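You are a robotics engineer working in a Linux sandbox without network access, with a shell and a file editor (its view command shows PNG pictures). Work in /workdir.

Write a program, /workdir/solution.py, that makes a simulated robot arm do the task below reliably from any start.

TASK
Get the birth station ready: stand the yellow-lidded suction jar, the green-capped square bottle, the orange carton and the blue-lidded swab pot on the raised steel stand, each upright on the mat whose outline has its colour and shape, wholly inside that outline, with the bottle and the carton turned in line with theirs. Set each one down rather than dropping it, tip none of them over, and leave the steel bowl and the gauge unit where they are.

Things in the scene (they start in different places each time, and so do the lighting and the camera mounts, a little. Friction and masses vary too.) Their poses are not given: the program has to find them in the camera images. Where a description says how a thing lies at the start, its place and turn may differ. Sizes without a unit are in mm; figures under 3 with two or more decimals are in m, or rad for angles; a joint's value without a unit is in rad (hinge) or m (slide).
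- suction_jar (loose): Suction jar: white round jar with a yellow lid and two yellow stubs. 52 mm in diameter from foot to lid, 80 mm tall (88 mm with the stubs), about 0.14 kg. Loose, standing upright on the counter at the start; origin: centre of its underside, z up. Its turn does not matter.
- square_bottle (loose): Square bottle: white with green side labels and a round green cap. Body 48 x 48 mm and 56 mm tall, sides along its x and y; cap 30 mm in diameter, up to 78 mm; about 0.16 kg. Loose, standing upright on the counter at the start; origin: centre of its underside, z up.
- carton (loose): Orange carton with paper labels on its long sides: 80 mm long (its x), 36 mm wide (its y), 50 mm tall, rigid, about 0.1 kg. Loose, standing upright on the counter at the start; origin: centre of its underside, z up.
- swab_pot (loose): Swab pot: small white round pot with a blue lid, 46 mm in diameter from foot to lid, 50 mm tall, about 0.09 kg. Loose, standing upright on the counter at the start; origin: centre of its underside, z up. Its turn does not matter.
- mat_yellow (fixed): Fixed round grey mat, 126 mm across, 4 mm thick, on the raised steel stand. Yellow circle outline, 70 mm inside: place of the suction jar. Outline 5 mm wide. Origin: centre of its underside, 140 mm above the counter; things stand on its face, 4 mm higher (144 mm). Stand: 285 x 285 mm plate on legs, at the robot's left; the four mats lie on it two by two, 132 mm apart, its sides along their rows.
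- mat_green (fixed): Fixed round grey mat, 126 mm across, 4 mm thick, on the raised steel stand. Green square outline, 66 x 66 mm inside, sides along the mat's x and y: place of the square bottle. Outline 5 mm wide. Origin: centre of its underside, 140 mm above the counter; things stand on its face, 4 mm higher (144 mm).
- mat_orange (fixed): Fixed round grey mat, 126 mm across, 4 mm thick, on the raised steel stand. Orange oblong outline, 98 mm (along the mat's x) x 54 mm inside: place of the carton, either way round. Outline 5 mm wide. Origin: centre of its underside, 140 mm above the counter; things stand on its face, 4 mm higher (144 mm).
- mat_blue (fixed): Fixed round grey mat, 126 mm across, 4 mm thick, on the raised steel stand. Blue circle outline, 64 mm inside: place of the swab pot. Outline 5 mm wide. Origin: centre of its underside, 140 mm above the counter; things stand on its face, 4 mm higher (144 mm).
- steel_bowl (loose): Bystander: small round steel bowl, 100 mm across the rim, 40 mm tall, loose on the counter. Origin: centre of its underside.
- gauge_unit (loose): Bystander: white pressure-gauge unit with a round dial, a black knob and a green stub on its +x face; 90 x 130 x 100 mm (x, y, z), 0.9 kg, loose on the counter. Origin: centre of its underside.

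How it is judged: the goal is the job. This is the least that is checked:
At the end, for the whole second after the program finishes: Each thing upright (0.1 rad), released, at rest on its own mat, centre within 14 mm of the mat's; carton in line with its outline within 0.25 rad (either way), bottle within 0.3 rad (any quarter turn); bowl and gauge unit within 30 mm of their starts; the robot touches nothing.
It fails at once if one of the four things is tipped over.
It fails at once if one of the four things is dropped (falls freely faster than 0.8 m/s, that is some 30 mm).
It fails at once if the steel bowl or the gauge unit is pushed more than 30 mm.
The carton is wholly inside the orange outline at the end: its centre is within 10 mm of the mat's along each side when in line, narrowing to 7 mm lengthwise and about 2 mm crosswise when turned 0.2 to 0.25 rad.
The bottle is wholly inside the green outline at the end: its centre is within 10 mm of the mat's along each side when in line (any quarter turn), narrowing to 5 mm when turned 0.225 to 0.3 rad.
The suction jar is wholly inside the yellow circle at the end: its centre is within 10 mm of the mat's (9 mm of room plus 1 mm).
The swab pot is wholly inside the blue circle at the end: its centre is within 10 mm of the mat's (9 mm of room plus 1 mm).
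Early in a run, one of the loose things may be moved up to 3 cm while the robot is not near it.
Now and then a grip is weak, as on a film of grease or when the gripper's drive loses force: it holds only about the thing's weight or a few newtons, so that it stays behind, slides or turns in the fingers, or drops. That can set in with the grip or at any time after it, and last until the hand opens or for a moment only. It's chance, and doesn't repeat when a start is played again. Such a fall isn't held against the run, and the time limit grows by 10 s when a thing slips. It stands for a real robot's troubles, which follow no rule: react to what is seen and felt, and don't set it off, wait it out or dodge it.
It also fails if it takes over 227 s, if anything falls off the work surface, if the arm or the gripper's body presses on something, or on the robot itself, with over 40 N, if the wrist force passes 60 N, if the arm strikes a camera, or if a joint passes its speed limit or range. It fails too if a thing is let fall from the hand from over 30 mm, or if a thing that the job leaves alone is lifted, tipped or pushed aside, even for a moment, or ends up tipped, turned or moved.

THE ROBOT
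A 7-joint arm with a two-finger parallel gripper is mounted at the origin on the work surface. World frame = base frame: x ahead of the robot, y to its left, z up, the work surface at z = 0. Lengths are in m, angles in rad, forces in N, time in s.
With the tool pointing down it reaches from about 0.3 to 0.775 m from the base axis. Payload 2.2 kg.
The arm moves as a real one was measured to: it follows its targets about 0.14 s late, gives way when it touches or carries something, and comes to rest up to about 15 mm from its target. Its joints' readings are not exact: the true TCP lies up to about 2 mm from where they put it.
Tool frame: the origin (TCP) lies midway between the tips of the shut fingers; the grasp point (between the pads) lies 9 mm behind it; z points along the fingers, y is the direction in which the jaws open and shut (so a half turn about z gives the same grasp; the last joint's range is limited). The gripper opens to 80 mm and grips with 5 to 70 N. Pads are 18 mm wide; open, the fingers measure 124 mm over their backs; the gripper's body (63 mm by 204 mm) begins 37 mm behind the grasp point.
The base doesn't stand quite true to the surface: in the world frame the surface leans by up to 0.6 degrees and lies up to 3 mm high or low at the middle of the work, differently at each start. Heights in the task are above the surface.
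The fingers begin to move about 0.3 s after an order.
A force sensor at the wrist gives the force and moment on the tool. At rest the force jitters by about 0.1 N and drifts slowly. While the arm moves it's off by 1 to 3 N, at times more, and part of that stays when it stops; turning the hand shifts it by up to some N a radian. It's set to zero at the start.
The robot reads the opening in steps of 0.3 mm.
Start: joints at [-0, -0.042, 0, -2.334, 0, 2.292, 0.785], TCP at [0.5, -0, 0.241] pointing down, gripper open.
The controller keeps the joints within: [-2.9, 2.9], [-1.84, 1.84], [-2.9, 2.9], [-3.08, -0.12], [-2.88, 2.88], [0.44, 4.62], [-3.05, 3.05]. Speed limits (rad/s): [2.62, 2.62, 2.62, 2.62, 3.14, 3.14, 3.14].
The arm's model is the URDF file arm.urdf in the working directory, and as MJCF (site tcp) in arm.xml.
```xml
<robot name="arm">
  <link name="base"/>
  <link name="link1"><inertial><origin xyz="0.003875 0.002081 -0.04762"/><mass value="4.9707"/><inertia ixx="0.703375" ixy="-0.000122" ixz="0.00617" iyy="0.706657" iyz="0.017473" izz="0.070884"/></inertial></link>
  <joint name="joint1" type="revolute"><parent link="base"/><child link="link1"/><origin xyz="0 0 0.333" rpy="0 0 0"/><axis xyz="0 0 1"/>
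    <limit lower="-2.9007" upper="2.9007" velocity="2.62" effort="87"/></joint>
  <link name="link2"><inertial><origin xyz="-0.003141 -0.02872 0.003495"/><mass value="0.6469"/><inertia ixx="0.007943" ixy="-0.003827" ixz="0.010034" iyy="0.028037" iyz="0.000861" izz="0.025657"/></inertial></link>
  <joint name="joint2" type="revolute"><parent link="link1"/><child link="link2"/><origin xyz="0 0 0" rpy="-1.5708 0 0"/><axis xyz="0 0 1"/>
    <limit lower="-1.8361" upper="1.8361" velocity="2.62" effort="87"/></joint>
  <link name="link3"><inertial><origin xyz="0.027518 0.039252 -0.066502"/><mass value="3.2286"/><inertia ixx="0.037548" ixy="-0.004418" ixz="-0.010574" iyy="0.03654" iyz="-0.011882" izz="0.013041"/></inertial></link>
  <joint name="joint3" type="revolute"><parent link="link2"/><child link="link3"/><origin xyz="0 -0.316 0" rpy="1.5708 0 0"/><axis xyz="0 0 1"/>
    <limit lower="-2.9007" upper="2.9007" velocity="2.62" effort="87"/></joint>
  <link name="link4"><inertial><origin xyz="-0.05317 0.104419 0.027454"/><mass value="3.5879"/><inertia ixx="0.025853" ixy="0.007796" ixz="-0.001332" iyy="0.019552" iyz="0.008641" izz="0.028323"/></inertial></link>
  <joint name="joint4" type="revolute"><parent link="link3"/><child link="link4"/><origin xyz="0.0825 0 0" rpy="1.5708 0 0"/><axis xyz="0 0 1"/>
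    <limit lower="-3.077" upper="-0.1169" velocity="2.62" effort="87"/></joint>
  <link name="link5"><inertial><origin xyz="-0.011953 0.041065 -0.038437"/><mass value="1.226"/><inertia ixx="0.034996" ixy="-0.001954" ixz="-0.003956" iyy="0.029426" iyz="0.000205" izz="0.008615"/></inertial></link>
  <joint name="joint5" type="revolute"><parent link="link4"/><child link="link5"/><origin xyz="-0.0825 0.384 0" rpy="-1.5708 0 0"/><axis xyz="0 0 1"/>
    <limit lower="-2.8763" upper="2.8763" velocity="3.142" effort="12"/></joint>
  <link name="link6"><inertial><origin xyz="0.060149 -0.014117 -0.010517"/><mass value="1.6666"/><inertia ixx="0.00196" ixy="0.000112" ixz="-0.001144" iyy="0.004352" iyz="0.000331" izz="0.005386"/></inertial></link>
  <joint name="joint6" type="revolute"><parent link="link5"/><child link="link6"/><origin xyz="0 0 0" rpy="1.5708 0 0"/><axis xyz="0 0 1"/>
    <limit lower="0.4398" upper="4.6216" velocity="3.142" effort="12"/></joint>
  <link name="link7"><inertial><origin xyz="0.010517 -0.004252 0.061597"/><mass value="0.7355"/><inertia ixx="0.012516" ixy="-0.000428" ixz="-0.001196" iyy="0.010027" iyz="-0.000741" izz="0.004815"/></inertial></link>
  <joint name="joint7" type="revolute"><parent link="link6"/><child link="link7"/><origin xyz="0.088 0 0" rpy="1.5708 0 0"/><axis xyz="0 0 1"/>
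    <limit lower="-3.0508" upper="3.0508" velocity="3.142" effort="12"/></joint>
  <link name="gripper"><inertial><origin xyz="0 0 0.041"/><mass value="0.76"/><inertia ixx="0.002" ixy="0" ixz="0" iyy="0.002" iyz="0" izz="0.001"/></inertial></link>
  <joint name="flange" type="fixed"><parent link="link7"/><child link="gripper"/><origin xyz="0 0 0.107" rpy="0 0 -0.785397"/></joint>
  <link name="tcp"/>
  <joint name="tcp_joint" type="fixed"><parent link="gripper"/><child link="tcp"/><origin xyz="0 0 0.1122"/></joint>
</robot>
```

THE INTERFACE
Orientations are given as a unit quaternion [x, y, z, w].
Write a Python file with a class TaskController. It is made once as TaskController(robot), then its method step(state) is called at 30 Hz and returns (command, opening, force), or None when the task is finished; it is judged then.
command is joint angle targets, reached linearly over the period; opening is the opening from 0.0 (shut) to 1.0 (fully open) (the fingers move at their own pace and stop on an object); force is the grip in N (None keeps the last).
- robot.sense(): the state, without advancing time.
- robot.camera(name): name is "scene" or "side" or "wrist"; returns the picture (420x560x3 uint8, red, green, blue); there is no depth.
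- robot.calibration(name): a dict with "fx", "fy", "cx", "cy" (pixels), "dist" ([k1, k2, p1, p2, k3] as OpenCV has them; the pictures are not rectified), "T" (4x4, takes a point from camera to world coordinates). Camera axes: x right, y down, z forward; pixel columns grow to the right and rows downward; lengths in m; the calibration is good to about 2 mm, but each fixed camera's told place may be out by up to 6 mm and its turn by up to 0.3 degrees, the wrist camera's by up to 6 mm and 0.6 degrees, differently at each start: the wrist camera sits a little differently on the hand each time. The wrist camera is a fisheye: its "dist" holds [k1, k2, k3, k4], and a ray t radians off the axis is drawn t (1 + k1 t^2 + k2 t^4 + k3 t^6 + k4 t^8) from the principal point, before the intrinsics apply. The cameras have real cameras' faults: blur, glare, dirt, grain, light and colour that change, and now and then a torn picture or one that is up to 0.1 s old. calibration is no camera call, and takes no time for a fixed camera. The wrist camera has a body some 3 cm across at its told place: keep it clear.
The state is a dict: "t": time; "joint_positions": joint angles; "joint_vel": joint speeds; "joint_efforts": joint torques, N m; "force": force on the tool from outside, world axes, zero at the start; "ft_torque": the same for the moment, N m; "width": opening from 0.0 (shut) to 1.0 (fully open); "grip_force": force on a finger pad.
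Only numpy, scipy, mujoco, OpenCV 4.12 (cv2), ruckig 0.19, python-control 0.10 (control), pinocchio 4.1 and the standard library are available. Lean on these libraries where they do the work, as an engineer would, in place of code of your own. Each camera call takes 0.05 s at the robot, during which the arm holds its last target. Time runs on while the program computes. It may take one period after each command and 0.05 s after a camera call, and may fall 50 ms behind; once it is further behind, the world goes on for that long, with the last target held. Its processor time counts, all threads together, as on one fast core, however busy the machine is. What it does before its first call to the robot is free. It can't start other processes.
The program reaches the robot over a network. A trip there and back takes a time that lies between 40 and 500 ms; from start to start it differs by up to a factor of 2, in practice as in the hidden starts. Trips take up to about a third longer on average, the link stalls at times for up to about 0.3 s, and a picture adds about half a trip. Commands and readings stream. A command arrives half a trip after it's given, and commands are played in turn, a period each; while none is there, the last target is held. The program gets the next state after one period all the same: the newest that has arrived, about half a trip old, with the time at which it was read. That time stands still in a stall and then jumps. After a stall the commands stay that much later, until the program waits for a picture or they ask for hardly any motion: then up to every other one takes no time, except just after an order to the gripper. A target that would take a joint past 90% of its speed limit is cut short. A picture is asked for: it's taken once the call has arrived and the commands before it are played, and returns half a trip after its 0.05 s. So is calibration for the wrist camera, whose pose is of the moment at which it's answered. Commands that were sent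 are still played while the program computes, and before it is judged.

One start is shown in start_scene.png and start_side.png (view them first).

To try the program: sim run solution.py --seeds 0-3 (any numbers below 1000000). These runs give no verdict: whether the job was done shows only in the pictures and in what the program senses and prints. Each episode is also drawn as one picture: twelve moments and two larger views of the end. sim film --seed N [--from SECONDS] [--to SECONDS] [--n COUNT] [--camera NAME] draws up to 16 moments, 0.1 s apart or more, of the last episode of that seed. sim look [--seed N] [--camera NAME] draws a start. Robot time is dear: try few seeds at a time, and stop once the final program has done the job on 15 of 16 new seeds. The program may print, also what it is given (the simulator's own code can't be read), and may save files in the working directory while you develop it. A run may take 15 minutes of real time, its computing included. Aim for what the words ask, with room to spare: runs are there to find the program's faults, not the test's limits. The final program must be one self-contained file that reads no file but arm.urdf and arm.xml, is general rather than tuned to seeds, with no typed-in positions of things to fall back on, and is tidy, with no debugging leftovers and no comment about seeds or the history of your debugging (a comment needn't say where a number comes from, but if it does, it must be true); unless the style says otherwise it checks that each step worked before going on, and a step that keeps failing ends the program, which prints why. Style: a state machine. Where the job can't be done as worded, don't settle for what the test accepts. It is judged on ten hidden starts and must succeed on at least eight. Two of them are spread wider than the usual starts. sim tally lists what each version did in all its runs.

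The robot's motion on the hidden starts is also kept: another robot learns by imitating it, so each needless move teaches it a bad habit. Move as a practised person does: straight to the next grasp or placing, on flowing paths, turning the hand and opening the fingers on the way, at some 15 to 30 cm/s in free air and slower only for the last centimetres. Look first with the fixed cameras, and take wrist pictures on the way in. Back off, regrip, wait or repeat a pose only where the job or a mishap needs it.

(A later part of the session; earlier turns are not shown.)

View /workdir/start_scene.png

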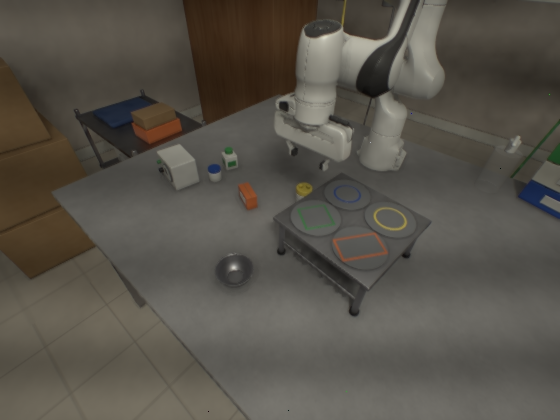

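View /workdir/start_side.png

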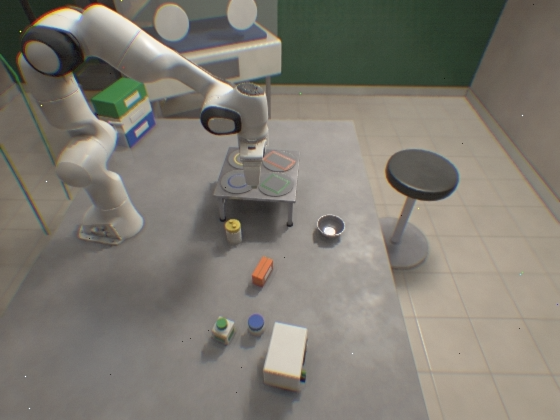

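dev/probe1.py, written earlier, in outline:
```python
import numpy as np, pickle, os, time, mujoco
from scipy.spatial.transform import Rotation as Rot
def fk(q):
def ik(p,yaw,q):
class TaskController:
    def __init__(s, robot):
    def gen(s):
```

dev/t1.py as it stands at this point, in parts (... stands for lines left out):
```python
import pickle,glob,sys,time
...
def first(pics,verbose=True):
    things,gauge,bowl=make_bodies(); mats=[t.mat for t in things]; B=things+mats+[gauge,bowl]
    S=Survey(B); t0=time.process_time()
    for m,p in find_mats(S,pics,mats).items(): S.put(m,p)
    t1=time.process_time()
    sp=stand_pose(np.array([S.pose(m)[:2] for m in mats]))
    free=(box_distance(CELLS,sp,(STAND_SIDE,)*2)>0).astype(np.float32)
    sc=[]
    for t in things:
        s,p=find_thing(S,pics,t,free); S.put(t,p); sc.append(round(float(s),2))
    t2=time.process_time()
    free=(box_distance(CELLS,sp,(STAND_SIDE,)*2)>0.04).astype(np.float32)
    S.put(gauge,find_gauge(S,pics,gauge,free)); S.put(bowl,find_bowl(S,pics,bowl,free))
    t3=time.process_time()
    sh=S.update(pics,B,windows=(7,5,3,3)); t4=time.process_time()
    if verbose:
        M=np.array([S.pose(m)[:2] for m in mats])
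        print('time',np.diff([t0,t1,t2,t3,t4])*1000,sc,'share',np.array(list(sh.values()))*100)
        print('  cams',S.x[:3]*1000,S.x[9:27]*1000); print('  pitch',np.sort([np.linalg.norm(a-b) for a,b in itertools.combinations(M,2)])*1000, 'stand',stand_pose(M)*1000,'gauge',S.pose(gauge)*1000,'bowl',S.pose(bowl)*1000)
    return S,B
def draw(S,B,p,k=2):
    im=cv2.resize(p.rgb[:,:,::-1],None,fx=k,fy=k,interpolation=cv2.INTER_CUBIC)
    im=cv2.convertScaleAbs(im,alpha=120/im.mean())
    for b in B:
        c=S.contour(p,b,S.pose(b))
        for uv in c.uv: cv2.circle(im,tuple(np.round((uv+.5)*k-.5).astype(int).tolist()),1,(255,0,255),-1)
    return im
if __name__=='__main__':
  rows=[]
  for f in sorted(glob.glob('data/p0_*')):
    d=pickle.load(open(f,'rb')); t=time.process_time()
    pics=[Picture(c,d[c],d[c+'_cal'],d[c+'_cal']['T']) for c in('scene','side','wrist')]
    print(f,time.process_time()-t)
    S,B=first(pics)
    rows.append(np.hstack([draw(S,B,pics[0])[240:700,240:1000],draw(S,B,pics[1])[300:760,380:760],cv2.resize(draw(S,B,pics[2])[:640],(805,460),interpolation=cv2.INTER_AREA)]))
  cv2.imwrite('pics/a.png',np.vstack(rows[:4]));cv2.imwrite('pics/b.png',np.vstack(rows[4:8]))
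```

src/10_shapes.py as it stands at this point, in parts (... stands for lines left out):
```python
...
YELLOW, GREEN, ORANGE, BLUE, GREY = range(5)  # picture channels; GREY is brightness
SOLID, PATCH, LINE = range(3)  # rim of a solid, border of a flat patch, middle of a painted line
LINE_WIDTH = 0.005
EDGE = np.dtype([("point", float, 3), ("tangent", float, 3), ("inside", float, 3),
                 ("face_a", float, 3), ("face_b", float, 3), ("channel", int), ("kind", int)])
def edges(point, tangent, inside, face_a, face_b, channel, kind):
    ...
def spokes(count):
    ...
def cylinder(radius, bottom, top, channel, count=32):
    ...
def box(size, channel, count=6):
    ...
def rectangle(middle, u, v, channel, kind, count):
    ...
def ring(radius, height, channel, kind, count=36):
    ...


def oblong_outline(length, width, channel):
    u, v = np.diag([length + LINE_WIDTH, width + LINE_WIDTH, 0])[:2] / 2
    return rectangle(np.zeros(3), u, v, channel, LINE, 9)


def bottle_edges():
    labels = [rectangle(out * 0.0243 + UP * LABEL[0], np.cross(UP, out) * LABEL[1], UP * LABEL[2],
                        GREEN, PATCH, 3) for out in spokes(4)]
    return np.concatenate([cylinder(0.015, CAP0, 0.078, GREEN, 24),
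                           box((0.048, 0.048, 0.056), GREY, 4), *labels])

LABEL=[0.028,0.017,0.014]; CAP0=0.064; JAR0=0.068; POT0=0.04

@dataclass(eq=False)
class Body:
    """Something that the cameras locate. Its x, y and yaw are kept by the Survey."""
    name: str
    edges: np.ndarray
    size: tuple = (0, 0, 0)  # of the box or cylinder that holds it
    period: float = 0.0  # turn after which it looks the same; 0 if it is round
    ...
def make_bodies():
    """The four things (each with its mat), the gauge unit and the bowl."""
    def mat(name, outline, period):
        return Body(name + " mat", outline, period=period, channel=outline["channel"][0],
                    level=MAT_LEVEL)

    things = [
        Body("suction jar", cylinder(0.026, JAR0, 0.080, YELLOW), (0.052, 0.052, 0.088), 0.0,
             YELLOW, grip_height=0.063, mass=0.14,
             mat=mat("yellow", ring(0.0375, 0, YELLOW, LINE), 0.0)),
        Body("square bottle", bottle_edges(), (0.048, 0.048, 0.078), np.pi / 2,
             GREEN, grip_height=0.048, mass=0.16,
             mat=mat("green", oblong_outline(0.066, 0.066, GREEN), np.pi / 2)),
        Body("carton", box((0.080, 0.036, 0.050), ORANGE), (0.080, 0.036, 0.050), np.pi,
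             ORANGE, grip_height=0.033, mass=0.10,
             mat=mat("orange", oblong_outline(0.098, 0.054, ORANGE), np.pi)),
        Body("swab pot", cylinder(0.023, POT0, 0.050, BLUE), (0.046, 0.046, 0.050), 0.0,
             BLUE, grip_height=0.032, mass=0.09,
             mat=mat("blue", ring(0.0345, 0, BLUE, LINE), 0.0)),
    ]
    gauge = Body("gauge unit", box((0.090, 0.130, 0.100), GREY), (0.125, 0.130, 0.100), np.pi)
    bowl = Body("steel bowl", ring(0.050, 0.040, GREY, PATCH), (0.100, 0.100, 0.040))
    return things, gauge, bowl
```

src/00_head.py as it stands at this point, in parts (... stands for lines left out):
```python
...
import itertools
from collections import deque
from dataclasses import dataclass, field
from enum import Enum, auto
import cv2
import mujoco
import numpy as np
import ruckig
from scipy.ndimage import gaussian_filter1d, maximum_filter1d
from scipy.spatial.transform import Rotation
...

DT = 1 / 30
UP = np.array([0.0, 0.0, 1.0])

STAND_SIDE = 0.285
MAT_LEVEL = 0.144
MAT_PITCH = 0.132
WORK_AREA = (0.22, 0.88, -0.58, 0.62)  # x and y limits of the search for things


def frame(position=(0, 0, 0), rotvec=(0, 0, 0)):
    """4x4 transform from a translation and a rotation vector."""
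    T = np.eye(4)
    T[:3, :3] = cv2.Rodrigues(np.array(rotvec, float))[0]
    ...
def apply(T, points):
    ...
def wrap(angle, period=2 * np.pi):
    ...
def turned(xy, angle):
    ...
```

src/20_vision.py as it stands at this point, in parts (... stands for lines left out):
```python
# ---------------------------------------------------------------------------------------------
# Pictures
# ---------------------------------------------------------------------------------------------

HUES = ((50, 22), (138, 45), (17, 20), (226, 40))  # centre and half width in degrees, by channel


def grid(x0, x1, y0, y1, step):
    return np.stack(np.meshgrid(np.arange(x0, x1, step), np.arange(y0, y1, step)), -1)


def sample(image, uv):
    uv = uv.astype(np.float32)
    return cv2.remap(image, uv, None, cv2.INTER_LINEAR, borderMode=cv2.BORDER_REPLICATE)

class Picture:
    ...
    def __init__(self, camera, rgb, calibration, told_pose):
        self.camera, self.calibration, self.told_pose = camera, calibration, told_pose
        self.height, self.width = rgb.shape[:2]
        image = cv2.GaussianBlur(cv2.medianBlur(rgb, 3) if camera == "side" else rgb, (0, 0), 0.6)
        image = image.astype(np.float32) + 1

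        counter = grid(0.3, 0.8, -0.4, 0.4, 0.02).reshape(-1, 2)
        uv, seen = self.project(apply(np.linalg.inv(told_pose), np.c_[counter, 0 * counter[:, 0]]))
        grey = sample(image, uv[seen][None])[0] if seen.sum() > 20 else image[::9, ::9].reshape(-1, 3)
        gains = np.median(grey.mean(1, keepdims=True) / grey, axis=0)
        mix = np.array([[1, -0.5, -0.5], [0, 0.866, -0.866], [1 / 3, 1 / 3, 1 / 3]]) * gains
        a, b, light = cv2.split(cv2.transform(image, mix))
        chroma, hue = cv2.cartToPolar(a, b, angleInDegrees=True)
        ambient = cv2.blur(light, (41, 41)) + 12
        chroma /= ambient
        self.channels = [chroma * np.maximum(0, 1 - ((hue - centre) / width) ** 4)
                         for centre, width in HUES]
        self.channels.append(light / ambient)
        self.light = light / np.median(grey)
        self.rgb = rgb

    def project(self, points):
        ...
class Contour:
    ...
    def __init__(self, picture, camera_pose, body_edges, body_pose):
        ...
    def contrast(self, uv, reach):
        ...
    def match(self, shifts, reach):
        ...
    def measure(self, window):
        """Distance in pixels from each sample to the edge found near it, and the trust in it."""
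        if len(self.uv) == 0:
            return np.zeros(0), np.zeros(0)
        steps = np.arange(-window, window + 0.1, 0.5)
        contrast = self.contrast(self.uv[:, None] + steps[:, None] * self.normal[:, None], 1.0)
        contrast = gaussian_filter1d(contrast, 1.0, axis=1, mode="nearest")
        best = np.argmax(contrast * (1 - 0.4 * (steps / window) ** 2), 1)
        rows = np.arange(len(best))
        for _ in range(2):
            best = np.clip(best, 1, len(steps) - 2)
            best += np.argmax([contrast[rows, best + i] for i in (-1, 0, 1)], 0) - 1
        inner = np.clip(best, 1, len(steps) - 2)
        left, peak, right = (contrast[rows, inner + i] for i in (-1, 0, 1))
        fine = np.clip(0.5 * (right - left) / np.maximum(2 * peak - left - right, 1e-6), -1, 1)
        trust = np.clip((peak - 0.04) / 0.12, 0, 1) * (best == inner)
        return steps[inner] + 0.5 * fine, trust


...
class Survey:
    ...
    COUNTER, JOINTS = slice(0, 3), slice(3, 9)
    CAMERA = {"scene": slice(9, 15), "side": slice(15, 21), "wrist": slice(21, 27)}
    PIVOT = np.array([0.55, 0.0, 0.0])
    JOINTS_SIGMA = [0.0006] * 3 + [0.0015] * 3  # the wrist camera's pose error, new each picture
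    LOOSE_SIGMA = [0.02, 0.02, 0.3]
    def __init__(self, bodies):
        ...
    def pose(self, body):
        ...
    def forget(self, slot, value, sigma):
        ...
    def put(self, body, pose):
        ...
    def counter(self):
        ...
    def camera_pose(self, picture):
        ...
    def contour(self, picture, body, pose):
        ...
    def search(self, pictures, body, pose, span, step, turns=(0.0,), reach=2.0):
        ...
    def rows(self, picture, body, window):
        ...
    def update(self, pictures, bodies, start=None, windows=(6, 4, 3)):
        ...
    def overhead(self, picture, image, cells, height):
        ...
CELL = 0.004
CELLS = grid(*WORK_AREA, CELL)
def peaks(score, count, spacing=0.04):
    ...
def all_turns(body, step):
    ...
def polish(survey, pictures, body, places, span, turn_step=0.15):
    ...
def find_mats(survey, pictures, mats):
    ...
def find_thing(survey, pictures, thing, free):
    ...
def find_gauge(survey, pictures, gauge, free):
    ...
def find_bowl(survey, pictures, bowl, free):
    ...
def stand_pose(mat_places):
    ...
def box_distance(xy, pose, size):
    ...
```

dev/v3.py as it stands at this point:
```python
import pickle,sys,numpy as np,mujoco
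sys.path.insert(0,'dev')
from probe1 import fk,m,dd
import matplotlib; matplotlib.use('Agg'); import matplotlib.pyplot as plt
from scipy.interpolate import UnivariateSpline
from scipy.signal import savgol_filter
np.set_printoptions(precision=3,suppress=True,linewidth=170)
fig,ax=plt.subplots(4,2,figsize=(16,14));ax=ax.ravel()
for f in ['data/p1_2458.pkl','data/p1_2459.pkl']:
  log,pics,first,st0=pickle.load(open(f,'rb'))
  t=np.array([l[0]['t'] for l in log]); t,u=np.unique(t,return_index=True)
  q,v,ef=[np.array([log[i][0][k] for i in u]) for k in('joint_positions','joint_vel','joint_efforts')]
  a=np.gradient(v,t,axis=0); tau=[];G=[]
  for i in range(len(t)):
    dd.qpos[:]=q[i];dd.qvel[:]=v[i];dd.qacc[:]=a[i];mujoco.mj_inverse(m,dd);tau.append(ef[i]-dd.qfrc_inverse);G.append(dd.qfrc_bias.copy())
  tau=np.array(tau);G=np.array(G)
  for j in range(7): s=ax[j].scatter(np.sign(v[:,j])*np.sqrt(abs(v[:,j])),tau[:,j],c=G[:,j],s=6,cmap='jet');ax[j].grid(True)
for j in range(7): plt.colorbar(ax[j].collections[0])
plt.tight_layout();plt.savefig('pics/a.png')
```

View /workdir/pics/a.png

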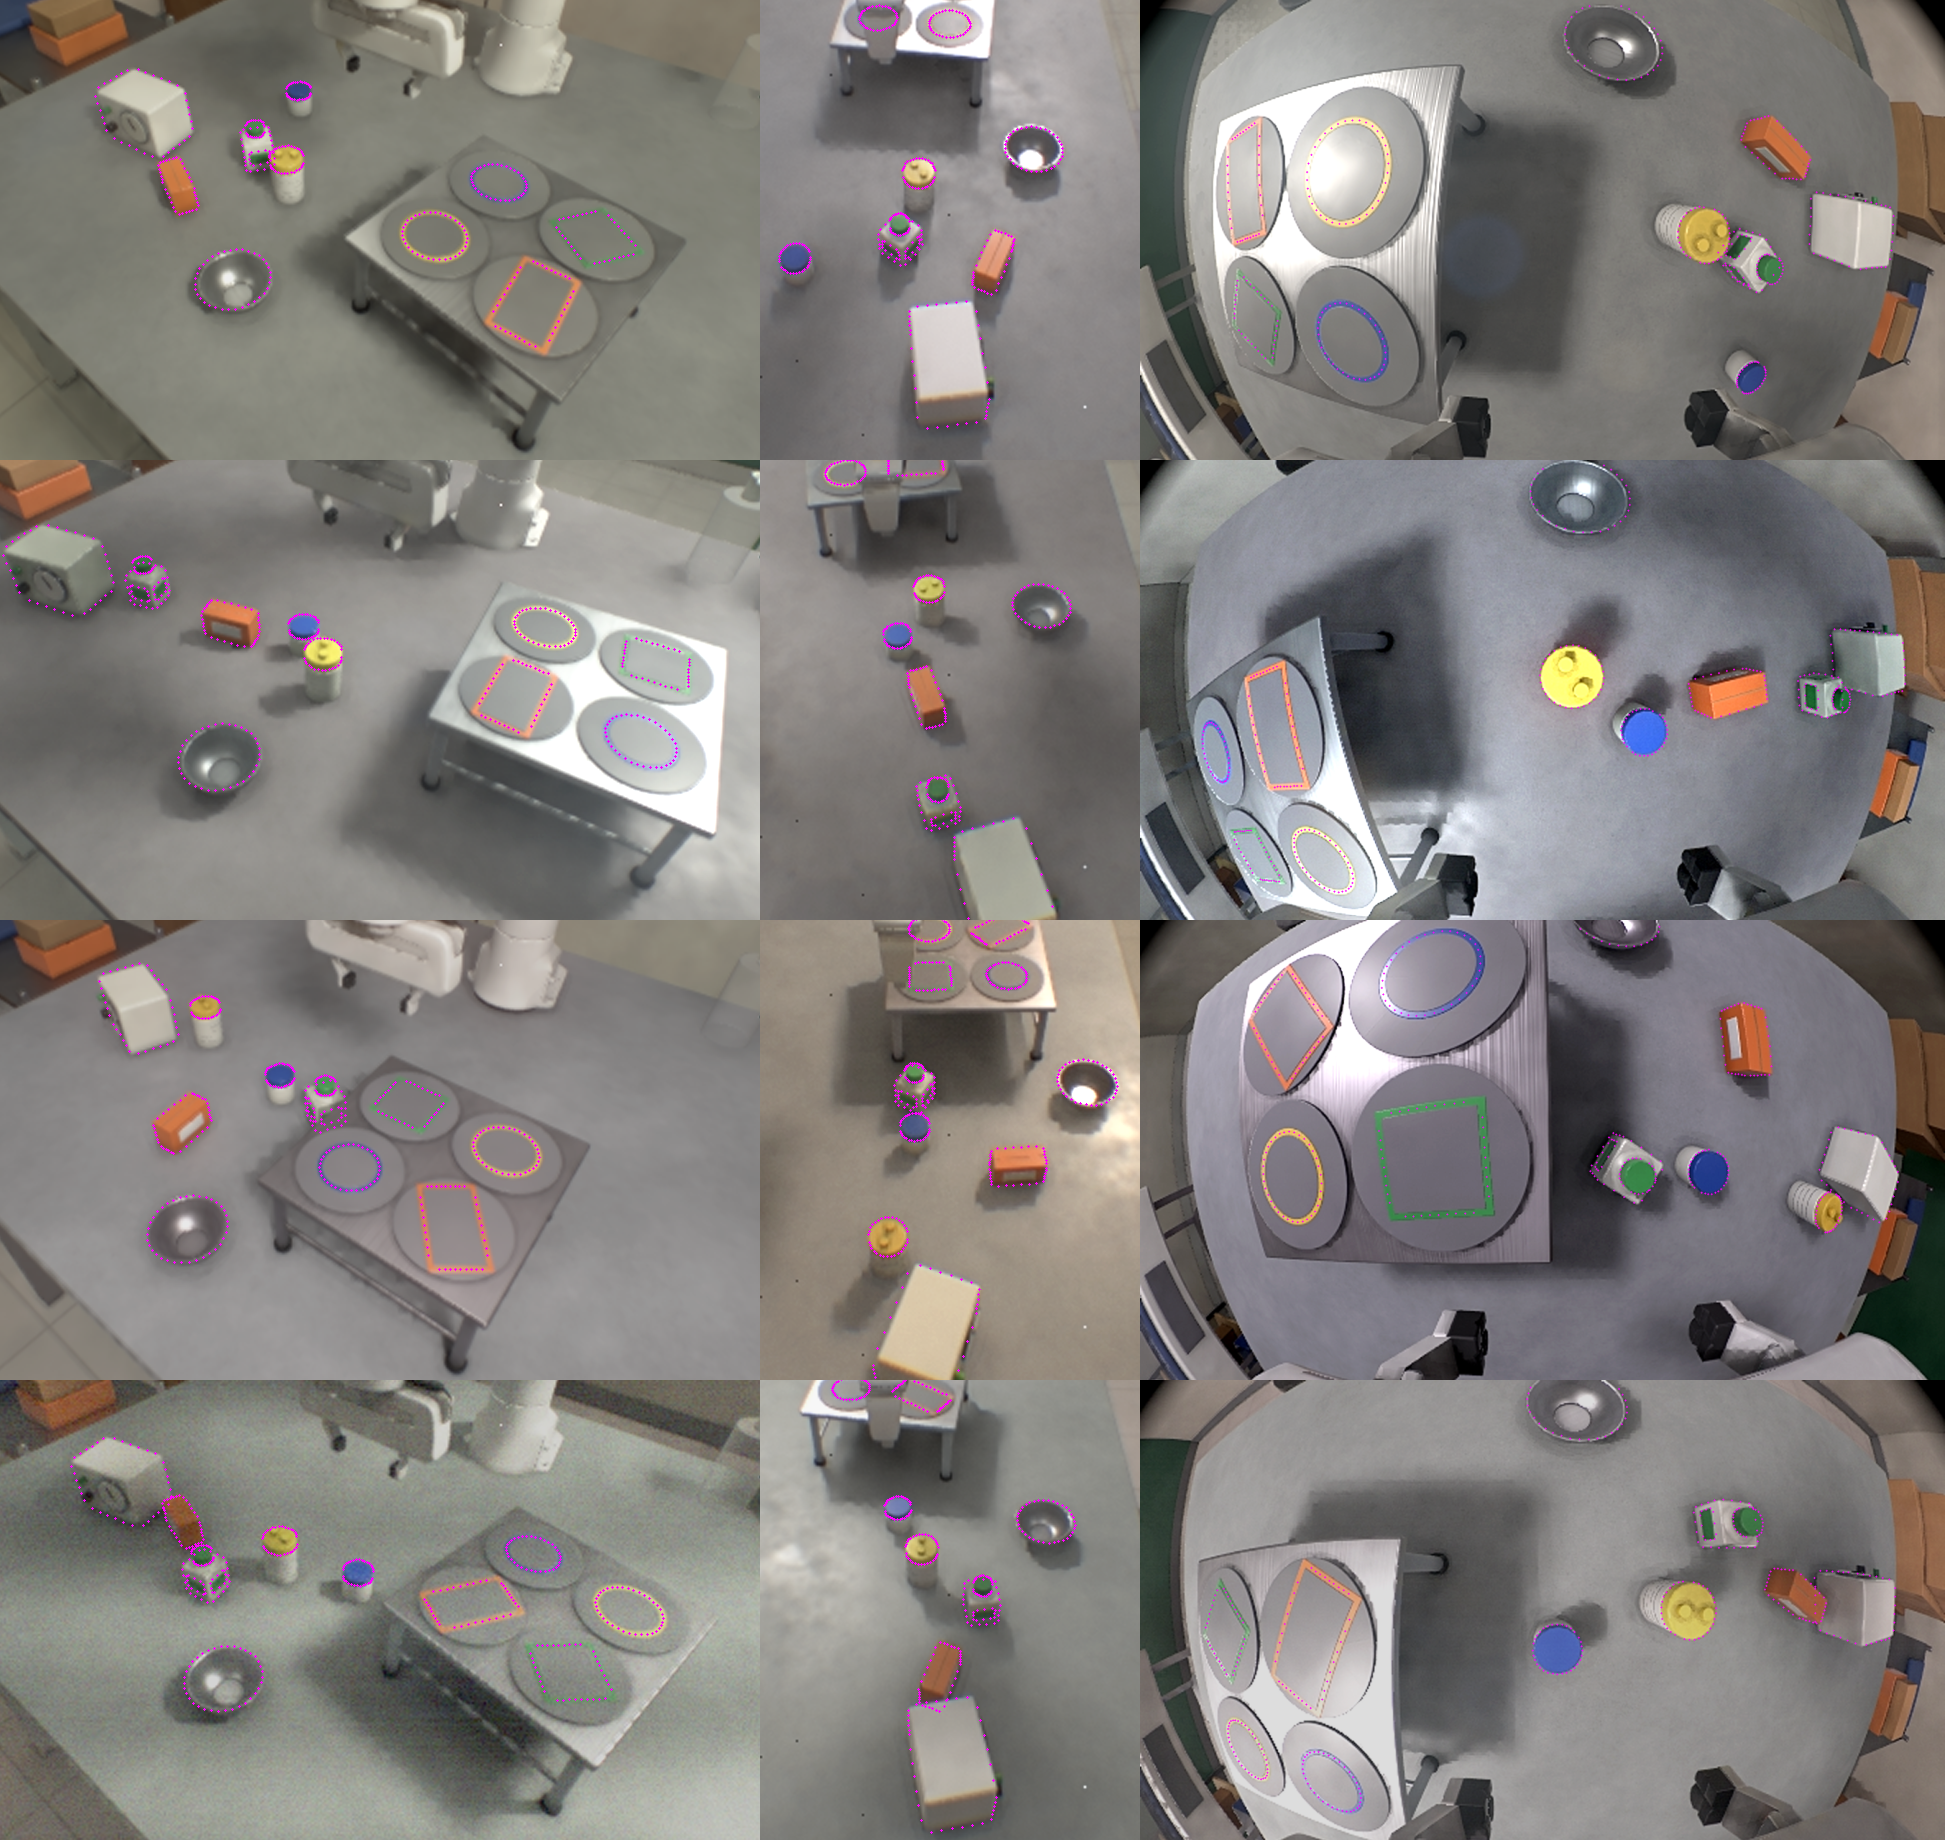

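```bash
cd /workdir; cat > dev/t2.py <<'E'
exec(open('dev/t1.py').read().split("if __name__")[0])
from collections import defaultdict
acc=defaultdict(list)
def stats(S,B,p):
    for b in B[:9]:
        pose=S.pose(b); c=S.contour(p,b,pose); mis,tr=c.measure(4)
        if not len(mis): continue
        loc=apply(np.linalg.inv(frame((pose[0],pose[1],b.level),UP*pose[2])),c.points)
        for i in range(len(mis)):
            if tr[i]>.5:
                k=(b.name,int(c.channel[i]),int(c.kind[i]),round(float(loc[i,2]),3) if (c.kind[i]!=1 and b.name!='carton' and c.channel[i]!=4) else 'lo' if loc[i,2]<.015 and (c.kind[i]==1 or loc[i,2]<.001) else 'hi' if loc[i,2]>(.041 if c.kind[i]==1 else b.size[2]-.001 if b.name!='square bottle' else .055) else 'mid')
                r=np.r_[c.points[i,:2]-pose[:2],0]; r/=np.linalg.norm(r)
                acc[k].append((mis[i],c.gradient[i]@r/1000,c.gradient[i,2]/1000,p.camera=='wrist'))
ims=[]
for f in sorted(glob.glob('data/p1_*')):
    log,ps,fi,st0=pickle.load(open(f,'rb'))
    pics=[Picture(c,fi[c][0],fi[c][1],fi[c][1]['T']) for c in fi]
    S,B=first(pics)
    for im,st,cal,st2 in ps:
        p=Picture('wrist',im,cal,cal['T']); sh=S.update([p],B); stats(S,B,p); ims.append(draw(S,B,p,1))
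        print(S.x[:9]*1000,S.x[21:27]*1000,np.sqrt(np.diag(S.P))[21:27]*1000,np.array(list(sh.values()))*100)
for f in sorted(glob.glob('data/p0_*')):
    d=pickle.load(open(f,'rb'))
    pics=[Picture(c,d[c],d[c+'_cal'],d[c+'_cal']['T']) for c in('scene','side','wrist')]
    S,B=first(pics,False)
    for p in pics: stats(S,B,p)
np.set_printoptions(precision=2)
for k in sorted(acc,key=str):
    a=np.array(acc[k]); w=a[a[:,3]>0]; f=a[a[:,3]==0]
    print(k,len(w),'wrist px %.2f fixed px %.2f'%(np.median(w[:,0]),np.median(f[:,0])),'dr,dz',np.linalg.lstsq(w[:,1:3],w[:,0])[0],'dz only %.1f'%np.median((w[:,0]/w[:,2])[abs(w[:,2])>.2]))
cv2.imwrite('pics/a.png',np.vstack([np.hstack(ims[i:i+3]) for i in(0,3,6,9)]))
E
OMP_NUM_THREADS=1 python dev/t2.py
```

View /workdir/pics/a.png

```text
time [253.  323.9 351.5 310.1] [1.97, 1.24, 1.84, 2.02] share [100.   88.3 100.  100.  100.  100.  100.  100.   88.9  69.4]
  cams [-1.6  7.2 -2.1] [ -0.8  -1.6  -2.    3.   -2.1   1.3  -3.6   1.1  -2.3  -1.1  -2.9   2.1  -2.8  -2.7  -1.1   1.3   1.1 -10.2]
  pitch [132.  132.1 132.1 132.2 186.7 186.9] stand [ 543.5  232.9 -121. ] gauge [ 590.  -438.1  108.7] bowl [746.4 -49.7   0. ]
[-1.8  8.1 -1.7 -0.2 -0.1 -0.2 -0.1  0.1 -0.2] [ -2.4  -4.8  -2.1   0.    1.4 -10.3] [1.2 1.4 1.5 3.  2.6 2.7] [100.   85.   22.2  93.8  75.    0.    0.  100.   71.4  63.9]
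[-2.1  8.4 -1.  -0.  -0.2 -0.3  0.2  0.1  0. ] [ -2.3  -5.   -2.4  -0.8   1.9 -10.2] [1.1 1.3 1.5 2.9 2.5 2.6] [96.9 81.7 22.2  0.   0.   0.   0.   0.  35.  41.7]
[-2.   9.9 -0.8  0.  -0.   0.1  0.6  0.2 -0.3] [ -2.   -5.1  -2.3   0.5   0.7 -10.5] [0.9 1.  1.4 2.3 2.1 2.3] [100.   62.5  23.3 100.  100.  100.  100.  100.   70.   50. ]
[-1.9 10.5 -0.4 -0.   0.1  0.1  0.3 -0.  -0.4] [ -1.8  -5.1  -2.3   0.9   0.  -10.7] [0.8 0.9 1.4 2.  1.8 2.3] [100.   56.2  25.  100.  100.   83.3 100.  100.    0.    0. ]
[-2.1 11.7 -0.7 -0.1  0.1 -0.4  0.3 -0.4 -0.1] [-2.1 -4.9 -2.4  1.4 -1.2 -9.9] [0.6 0.8 1.4 1.8 1.6 1.8] [ 93.8  81.7  27.6 100.    0.    0.    0.    0.    0.   72.2]
[-2.1 11.9 -0.7 -0.1 -0.   0.1 -0.1 -0.2  0.1] [-2.1 -5.  -2.4  1.3 -1.4 -9.7] [0.5 0.7 1.4 1.6 1.5 1.6] [  0.    0.    0.    0.  100.  100.  100.  100.    0.   61.1]
[-2.  11.8 -1.2  0.1 -0.1 -0.1  0.   0.2  0.2] [-2.1 -4.9 -2.5  1.3 -1.5 -9.5] [0.5 0.7 1.4 1.5 1.4 1.5] [ 96.9  65.   47.2   0.  100.   60.  100.    0.   66.7  44.4]
time [257.5 307.7 255.7 190.7] [2.25, 1.62, 2.22, 2.21] share [100.   98.3 100.  100.  100.  100.  100.  100.   80.6  72.2]
  cams [-1.5  2.2 -5.7] [-1.1 -0.7 -0.8  2.2  1.2  0.4 -0.8 -0.6 -3.9  2.7 -1.2  0.1 -2.9 -0.4  0.7  0.6  8.9 -3.2]
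  pitch [131.8 132.  132.  132.1 186.7 186.7] stand [609.2 157.5  26.1] gauge [ 548.2 -486.7 2802.9] bowl [811.7 -57.    0. ]
[-1.8  2.8 -5.8 -0.1 -0.  -0.1  0.  -0.2  0.1] [-2.9 -1.1  0.4  0.7  8.6 -2.7] [1.2 1.3 1.5 3.  2.7 2.7] [ 96.9  87.5  91.7 100.   80.  100.    0.    0.   55.   60. ]
[-2.   3.2 -5.5 -0.  -0.1 -0.1 -0.1 -0.1  0.1] [-2.9 -1.3  0.3  0.1  8.7 -2.5] [1.1 1.2 1.5 2.9 2.6 2.6] [ 0.  90.6 94.4 96.9  0.  80.   0.   0.  20.  60. ]
[-2.   3.9 -6.  -0.  -0.1  0.1  0.2  0.4  0.2] [-2.9 -1.2  0.5  1.4  8.8 -2.3] [0.9 1.  1.4 2.3 2.2 2.4] [ 28.1  50.   95.  100.  100.  100.  100.  100.   60.    0. ]
[-2.   4.3 -5.9  0.   0.1  0.2  0.   0.1  0.2] [-2.8 -1.2  0.6  2.   8.5 -2.1] [0.8 0.9 1.4 2.1 1.9 2.3] [  0.   17.7  60.  100.  100.  100.  100.    0.    0.    0. ]
[-2.1  5.8 -6.8 -0.   0.1 -0.1  0.8 -0.1 -0.3] [-2.5 -0.8  0.7  3.4  7.1 -2.4] [0.5 0.8 1.4 1.8 1.6 1.7] [  0.   87.5 100.   93.8   0.   55.    0.   83.3   0.   52.8]
[-2.1  5.8 -7.5  0.   0.   0.1 -0.  -0.2 -0.3] [-2.5 -0.7  0.8  3.7  6.8 -2.5] [0.5 0.7 1.4 1.5 1.4 1.5] [  0.   14.   35.    0.  100.   55.6 100.  100.    0.   36.1]
[-2.1  6.  -8.3  0.1 -0.1 -0.1 -0.3  0.2  0.3] [-2.5 -0.8  0.7  3.4  6.7 -2.4] [0.4 0.7 1.4 1.5 1.4 1.4] [  0.   88.9  88.9 100.  100.  100.  100.  100.   72.2  33.3]
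('blue mat', 3, 2, 0.0) 542 wrist px 0.03 fixed px -0.07 dr,dz [0.04 0.07] dz only 0.1
('carton', 2, 0, 'hi') 174 wrist px -0.05 fixed px -0.06 dr,dz [ 0.15 -0.47] dz only -0.2
('carton', 2, 0, 'lo') 179 wrist px -0.16 fixed px -0.37 dr,dz [-1.08 -0.9 ] dz only 0.7
('carton', 2, 0, 'mid') 164 wrist px -0.16 fixed px -0.33 dr,dz [-0.39  0.  ] dz only nan
('gauge unit', 4, 0, 'hi') 161 wrist px -0.54 fixed px -0.37 dr,dz [-2.11  0.23] dz only -0.9
('gauge unit', 4, 0, 'lo') 125 wrist px -1.38 fixed px -1.23 dr,dz [-2.16  2.35] dz only 4.6
('gauge unit', 4, 0, 'mid') 141 wrist px -0.25 fixed px -0.78 dr,dz [-0.44 -0.  ] dz only nan
('green mat', 1, 2, 0.0) 566 wrist px 0.06 fixed px 0.02 dr,dz [0.09 0.06] dz only 0.1
('orange mat', 2, 2, 0.0) 562 wrist px 0.04 fixed px 0.05 dr,dz [0.06 0.01] dz only 0.0
('square bottle', 1, 0, 0.064) 206 wrist px -0.32 fixed px -0.77 dr,dz [-1.35 -1.54] dz only 0.4
('square bottle', 1, 0, 0.078) 240 wrist px -0.41 fixed px -0.48 dr,dz [-0.71  0.24] dz only -0.9
('square bottle', 1, 1, 'hi') 51 wrist px -0.58 fixed px -1.00 dr,dz [-0.46 -2.56] dz only -2.0
('square bottle', 1, 1, 'lo') 44 wrist px -0.42 fixed px -0.49 dr,dz [-0.18  1.52] dz only 1.8
('square bottle', 1, 1, 'mid') 84 wrist px -0.14 fixed px -0.35 dr,dz [-0.33  0.  ] dz only nan
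('square bottle', 4, 0, 'hi') 141 wrist px -0.41 fixed px -0.33 dr,dz [-1.    1.01] dz only -1.5
('square bottle', 4, 0, 'lo') 114 wrist px -1.26 fixed px -0.75 dr,dz [-2.03  1.48] dz only 4.5
('square bottle', 4, 0, 'mid') 126 wrist px -0.94 fixed px -0.69 dr,dz [-1.75  0.  ] dz only nan
('suction jar', 0, 0, 0.068) 208 wrist px -0.28 fixed px -0.30 dr,dz [-1.56 -3.26] dz only -0.6
('suction jar', 0, 0, 0.08) 284 wrist px -0.31 fixed px -0.36 dr,dz [-0.8   0.93] dz only -0.5
('swab pot', 3, 0, 0.04) 261 wrist px -0.55 fixed px -0.58 dr,dz [-1.57 -1.43] dz only 0.6
('swab pot', 3, 0, 0.05) 315 wrist px -0.47 fixed px -0.51 dr,dz [-0.95  0.09] dz only -1.2
('yellow mat', 0, 2, 0.0) 588 wrist px 0.01 fixed px -0.04 dr,dz [0.01 0.08] dz only 0.1
/workdir/dev/t2.py:30: RuntimeWarning: divide by zero encountered in divide
  print(k,len(w),'wrist px %.2f fixed px %.2f'%(np.median(w[:,0]),np.median(f[:,0])),'dr,dz',np.linalg.lstsq(w[:,1:3],w[:,0])[0],'dz only %.1f'%np.median((w[:,0]/w[:,2])[abs(w[:,2])>.2]))
numpy/_core/fromnumeric.py:3860: RuntimeWarning: Mean of empty slice.
  return _methods._mean(a, axis=axis, dtype=dtype,
numpy/_core/_methods.py:144: RuntimeWarning: invalid value encountered in scalar divide
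  ret = ret.dtype.type(ret / rcount)
```

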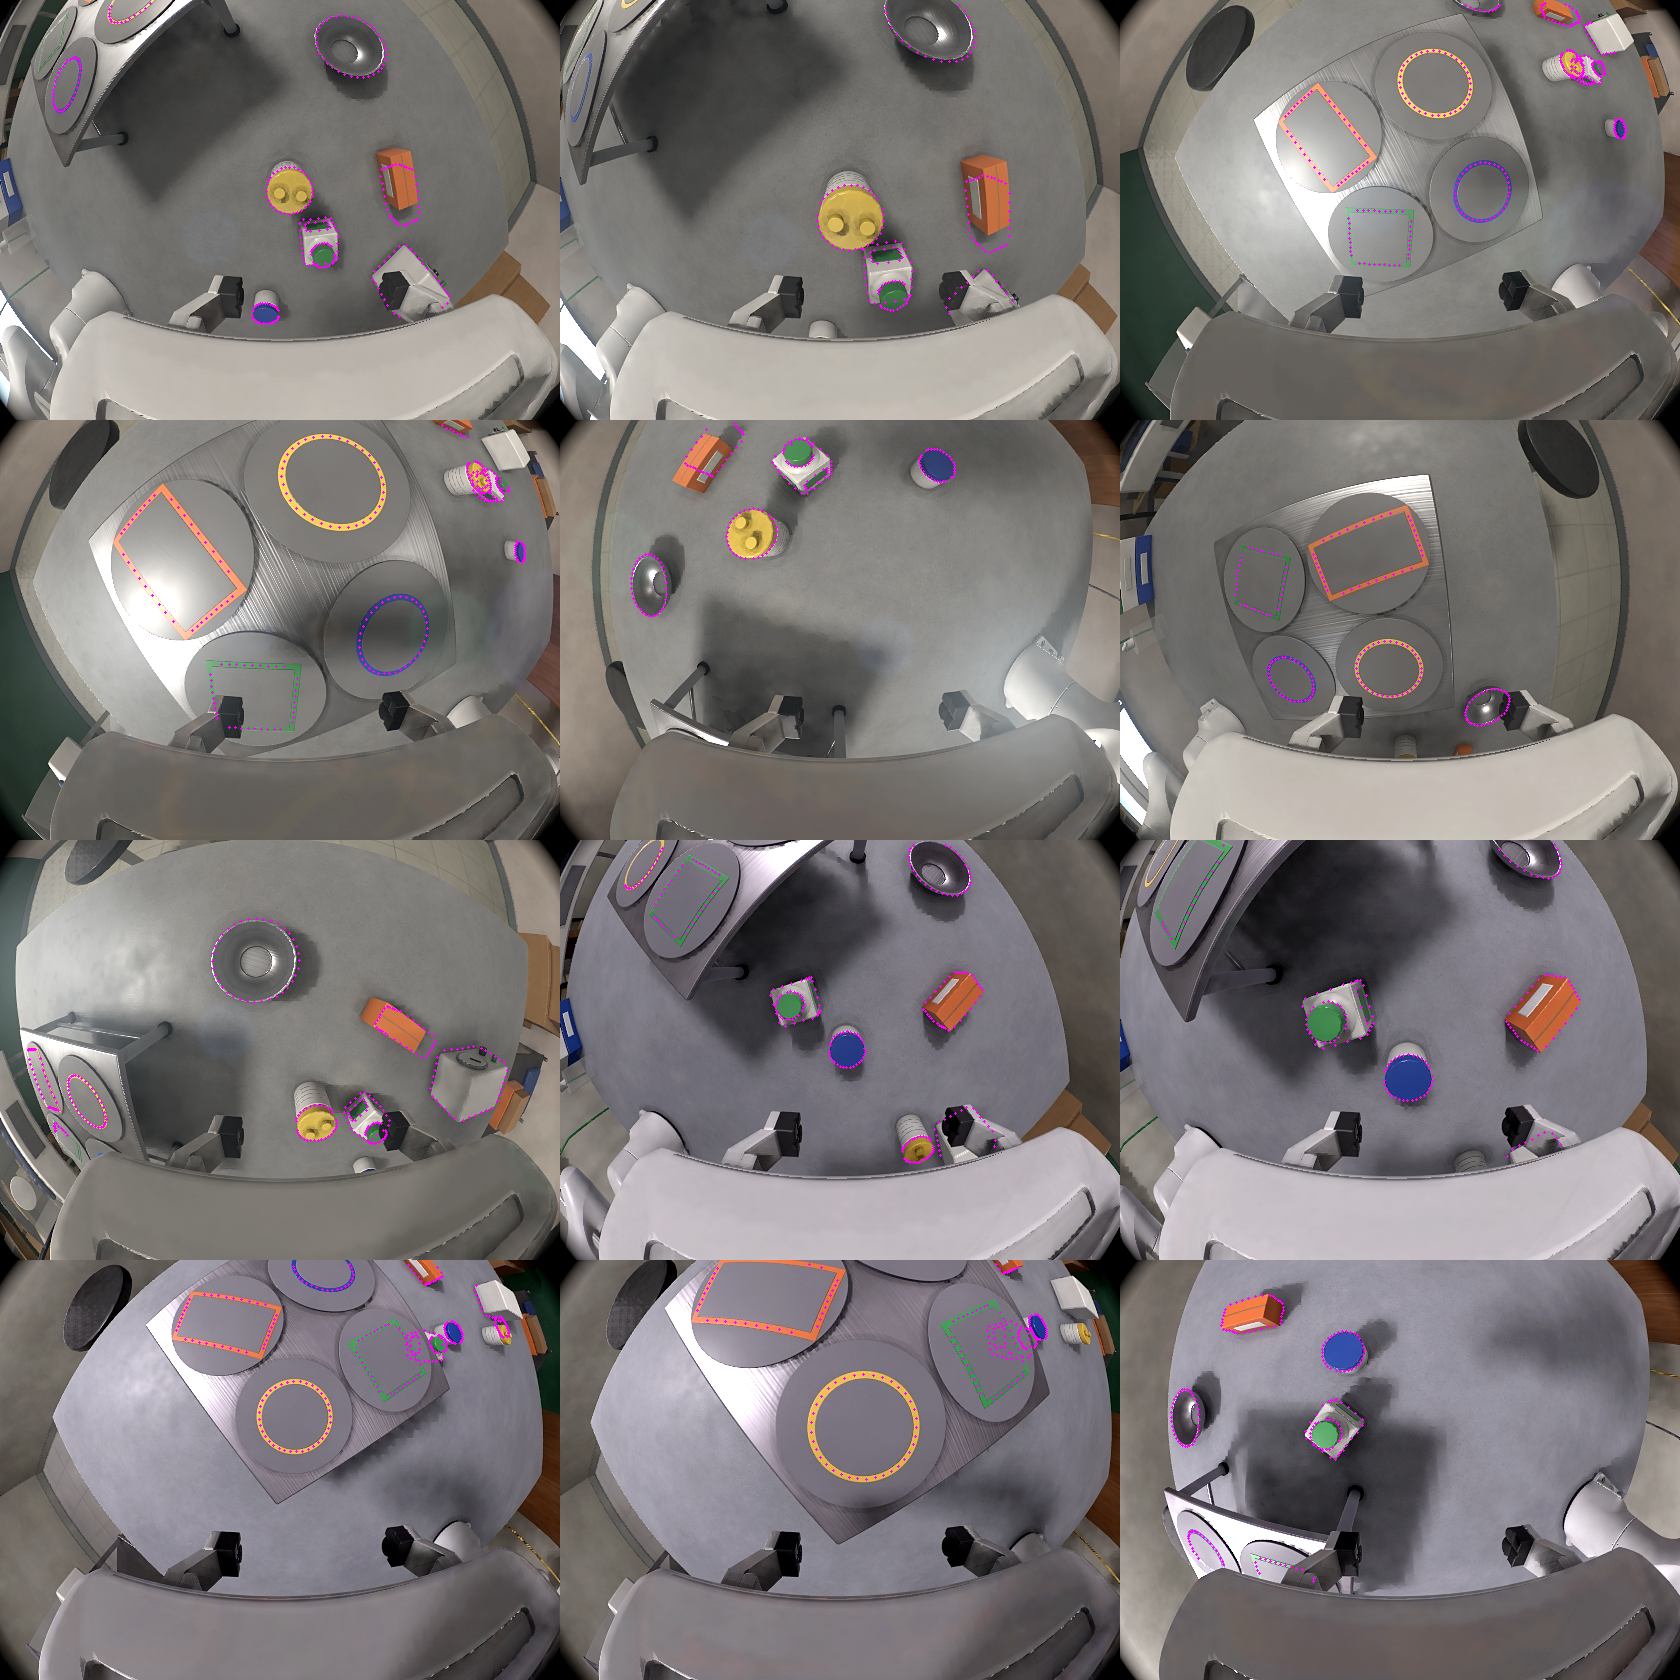

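```bash
cd /workdir; python - <<'E'
import re
s=open('src/10_shapes.py').read()
a=s.index('def bottle_edges'); b=s.index('@dataclass')
s=s[:a]+'''# The solids' edges are rounded, so the sizes that show in pictures are a little under the true ones.

def bottle_edges():
    labels = [rectangle(out * 0.0243 + UP * 0.028, np.cross(UP, out) * 0.017, UP * 0.0125,
                        GREEN, PATCH, 3) for out in spokes(4)]
    return np.concatenate([cylinder(0.0145, 0.0635, 0.078, GREEN, 24),
                           box((0.046, 0.046, 0.056), GREY, 4), *labels])


'''+s[b:]
s=s.replace('cylinder(0.026, JAR0, 0.080','cylinder(0.0256, 0.067, 0.080').replace('cylinder(0.023, POT0, 0.050','cylinder(0.0224, 0.040, 0.050').replace('box((0.090, 0.130, 0.100), GREY)','box((0.086, 0.126, 0.100), GREY)')
open('src/10_shapes.py','w').write(s)
s=open('src/00_head.py').read()
s=s.replace('(0.22, 0.88, -0.58, 0.62)','(0.2, 0.94, -0.68, 0.62)')
open('src/00_head.py','w').write(s)
s=open('src/20_vision.py').read()
s=s.replace('''        return steps[inner] + 0.5 * fine, trust''','''        shrink = 0.25 * (self.kind != LINE)  # blur and the hue test trim a patch's border
        return steps[inner] + 0.5 * fine + shrink, trust''')
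s=s.replace('''        self.channels = [chroma * np.maximum(0, 1 - ((hue - centre) / width) ** 4)
                         for centre, width in HUES]''','''        hue = cv2.convertScaleAbs(hue, alpha=0.5)
        self.channels = [chroma * cv2.LUT(hue, response) for response in HUE_RESPONSES]''')
s=s.replace('''by channel

''','''by channel
HUE_RESPONSES = [np.maximum(0, 1 - (wrap(2 * np.arange(256) - centre, 360) / width) ** 4)
                 .astype(np.float32) for centre, width in HUES]

''',1)
s=s.replace("light / np.median(grey)","light / float(np.median(grey))")
open('src/20_vision.py','w').write(s)
s=open('dev/t1.py').read()
s=s.replace("S.put(gauge,find_gauge(S,pics,gauge,free)); ","S.put(gauge,find_gauge(S,pics,gauge,free))\n    for b in things+[gauge]: free*=box_distance(CELLS,S.pose(b),b.size)>0.04\n    ")
open('dev/t1.py','w').write(s)
E
OMP_NUM_THREADS=1 python dev/t1.py; OMP_NUM_THREADS=1 python -m cProfile -s tottime dev/t1.py | grep -A25 tottime
python - <<'E'
import pickle,sys,numpy as np
sys.path.insert(0,'dev')
from probe1 import fk
np.set_printoptions(precision=4,suppress=True,linewidth=170)
log,ps,fi,st0=pickle.load(open('data/p1_2458.pkl','rb'))
for im,st,cal,st2 in ps:
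    p,R,J=fk(st['joint_positions']);T=np.eye(4);T[:3,:3]=R;T[:3,3]=p
    print((np.linalg.inv(T)@cal['T'])[:3].ravel())
E
```

```text
data/p0_0_1175.pkl 0.05127120399999996
time [365.3 287.7 299.3 245.8] [1.99, 1.28, 1.84, 2.05] share [100.   88.3 100.  100.  100.  100.  100.  100.  100.   75. ]
  cams [-0.9  5.6 -2.3] [ -1.2  -1.9  -1.2   3.1  -2.    1.2  -3.6   1.   -0.6  -1.1  -2.9   2.1  -2.3  -2.7  -1.1   1.4   0.8 -10.6]
  pitch [132.  132.  132.  132.1 186.5 186.9] stand [ 543.5  232.  -120.5] gauge [ 589.1 -435.6  112.5] bowl [746.  -49.8   0. ]
data/p0_1_1173.pkl 0.04515473200000031
time [296.2 305.5 260.4 177.1] [2.32, 1.36, 2.11, 2.29] share [100.   91.7 100.  100.  100.  100.  100.  100.   86.1  86.2]
  cams [-1.1  2.5  6.5] [ 1.2 -2.4 -1.6  1.3  0.6  0.7 -1.  -1.   0.   1.  -0.2 -0.4  1.3 -2.2  0.3  3.6  3.8 -1.2]
  pitch [131.5 131.6 132.  132.3 186.2 186.7] stand [459.4 301.9 132.2] gauge [ 642.9 -502.8  253.1] bowl [749.6 -23.2   0. ]
data/p0_2_1176.pkl 0.05099298600000024
time [278.4 291.2 286.6 227.1] [2.28, 1.65, 2.22, 2.24] share [100.  100.  100.  100.  100.  100.  100.  100.   88.9  80.6]
  cams [-1.   1.  -5.6] [-1.4 -0.8 -0.   2.2  1.6  0.4 -0.6 -0.7 -2.9  2.7 -1.2 -0.4 -2.7 -0.5  0.8  1.   8.3 -3.3]
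  pitch [131.7 131.9 131.9 131.9 186.4 186.5] stand [609.3 157.1  26.1] gauge [ 550.4 -484.8 2793.8] bowl [811.1 -57.6   0. ]
data/p0_3_1170.pkl 0.0495995090000001
time [309.4 350.4 346.8 227.7] [2.27, 1.57, 2.01, 2.24] share [100.   91.7 100.  100.  100.  100.  100.  100.   88.9  95.8]
  cams [2.  8.7 3.1] [-0.4  2.3  2.1 -1.4 -0.8  0.9 -1.   0.6 -1.1 -0.9 -0.9 -0.3 -1.7 -0.6  1.6  1.7  6.1  1. ]
  pitch [132.2 132.2 132.4 132.4 187.1 187.1] stand [ 481.7  270.2 -146.3] gauge [ 592.  -454.2  208.5] bowl [759.9 -17.6   0. ]
data/p0_4_1716.pkl 0.023778914000000206
time [401.1 506.6 333.  283. ] [2.28, 1.53, 2.17, 2.15] share [100.   81.7 100.  100.  100.   69.4 100.  100.   86.1  83.3]
  cams [-0.   1.7  5.5] [-0.3  2.5  1.9 -2.3 -0.1  0.6  1.1  0.4 -0.5 -0.7  1.7 -0.2 -0.6  2.6 -2.3  2.6  1.6 -1.7]
  pitch [132.3 132.5 132.5 132.6 187.  187.7] stand [ 443.8  313.1 -124.9] gauge [ 565.2 -470.3 2764.9] bowl [775.7 -20.5   0. ]
data/p0_5_1749.pkl 0.08886638900000055
time [389.3 361.6 410.6 172.9] [2.16, 1.35, 1.96, 2.13] share [100.   97.9 100.  100.  100.  100.  100.  100.   94.4  81.8]
  cams [2.  2.5 3.9] [-0.5 -0.3  1.8 -0.   1.7  1.  -0.2  1.5 -1.5 -1.2 -1.  -1.  -3.6 -1.8  3.1  6.9  6.3 -1.9]
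  pitch [132.  132.1 132.1 132.5 186.9 187. ] stand [552.8 164.4 -36.6] gauge [ 583.3 -507.7   -3.3] bowl [769.5 -23.1   0. ]
data/p0_6_1746.pkl 0.07595464000000085
time [273.1 307.3 260.7 178.2] [2.25, 1.46, 2.07, 2.18] share [100.   83.3 100.  100.  100.  100.  100.  100.   94.4  83.3]
  cams [-0.3  6.7  0.4] [-1.3  0.1  1.   0.2  0.1  1.3  1.2  1.2  2.  -2.4  2.1  1.  -1.1  2.8 -3.1  0.4  6.9 -9. ]
  pitch [132.1 132.2 132.3 132.4 187.  187. ] stand [576.6 162.1 -62.2] gauge [ 606.2 -453.4   17.7] bowl [805.   17.7   0. ]
data/p0_7_1801.pkl 0.02422009400000036
time [292.7 292.7 263.  219.5] [2.35, 1.71, 2.22, 1.7] share [100.   90.  100.  100.  100.  100.  100.  100.   97.2  80.6]
  cams [ 1.   7.  -0.8] [-0.5  0.8 -0.   0.1 -1.5 -0.4  0.4  0.2  0.6 -1.8  0.9  1.6  0.   0.8  1.3  2.2  1.4 -1. ]
  pitch [132.2 132.2 132.2 132.3 186.9 187.1] stand [569.2 176.3 -81.6] gauge [ 589.  -488.    82.5] bowl [788.  -24.7   0. ]
   ncalls  tottime  percall  cumtime  percall filename:lineno(function)
     5928    0.959    0.000    2.733    0.000 <string>:233(__init__)
    16270    0.924    0.000    0.924    0.000 {remap}
     6192    0.915    0.000    1.069    0.000 <string>:206(project)
    27312    0.805    0.000    0.805    0.000 {Rodrigues}
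       48    0.791    0.016    0.791    0.016 {filter2D}
    18048    0.470    0.000    0.470    0.000 <string>:42(apply)
     5665    0.468    0.000    1.469    0.000 <string>:262(contrast)
        2    0.366    0.183    0.366    0.183 {imwrite}
     4728    0.364    0.000    1.708    0.000 <string>:278(match)
    19264    0.274    0.000    0.572    0.000 _linalg.py:557(inv)
    49503    0.261    0.000    0.261    0.000 {method 'reduce' of 'numpy.ufunc' objects}
    10518    0.221    0.000    0.292    0.000 _index_tricks_impl.py:344(__getitem__)
    27312    0.200    0.000    1.236    0.000 <string>:34(frame)
       24    0.193    0.008    0.416    0.017 <string>:185(__init__)
    33264    0.167    0.000    0.227    0.000 _twodim_base_impl.py:176(eye)
    51314    0.166    0.000    0.166    0.000 {method 'astype' of 'numpy.ndarray' objects}
     7128    0.166    0.000    0.736    0.000 <string>:339(counter)
       32    0.146    0.005    0.146    0.005 {resize}
      240    0.144    0.001    0.147    0.001 _shape_base_impl.py:676(dstack)
     6513    0.141    0.000    0.151    0.000 shape_base.py:380(stack)
      960    0.137    0.000    0.537    0.001 <string>:288(measure)
    19080    0.135    0.000    0.258    0.000 _linalg.py:2623(norm)
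     7128    0.118    0.000    1.424    0.000 <string>:344(camera_pose)
       56    0.115    0.002    0.157    0.003 <string>:521(box_distance)
      960    0.087    0.000    2.049    0.002 <string>:366(rows)
[-0.     -0.94   -0.3412  0.0724  1.     -0.0005  0.0013 -0.0186 -0.0013 -0.3412  0.94   -0.0921]
[-0.     -0.94   -0.3412  0.0724  1.     -0.0005  0.0013 -0.0186 -0.0013 -0.3412  0.94   -0.0921]
[-0.     -0.94   -0.3412  0.0724  1.     -0.0005  0.0013 -0.0186 -0.0013 -0.3412  0.94   -0.0921]
[-0.     -0.94   -0.3412  0.0724  1.     -0.0005  0.0013 -0.0186 -0.0013 -0.3412  0.94   -0.0921]
[-0.     -0.94   -0.3412  0.0724  1.     -0.0005  0.0013 -0.0186 -0.0014 -0.3412  0.94   -0.0921]
[-0.     -0.94   -0.3412  0.0724  1.     -0.0005  0.0013 -0.0186 -0.0013 -0.3412  0.94   -0.0921]
[-0.     -0.94   -0.3412  0.0724  1.     -0.0005  0.0013 -0.0186 -0.0013 -0.3412  0.94   -0.0921]
```

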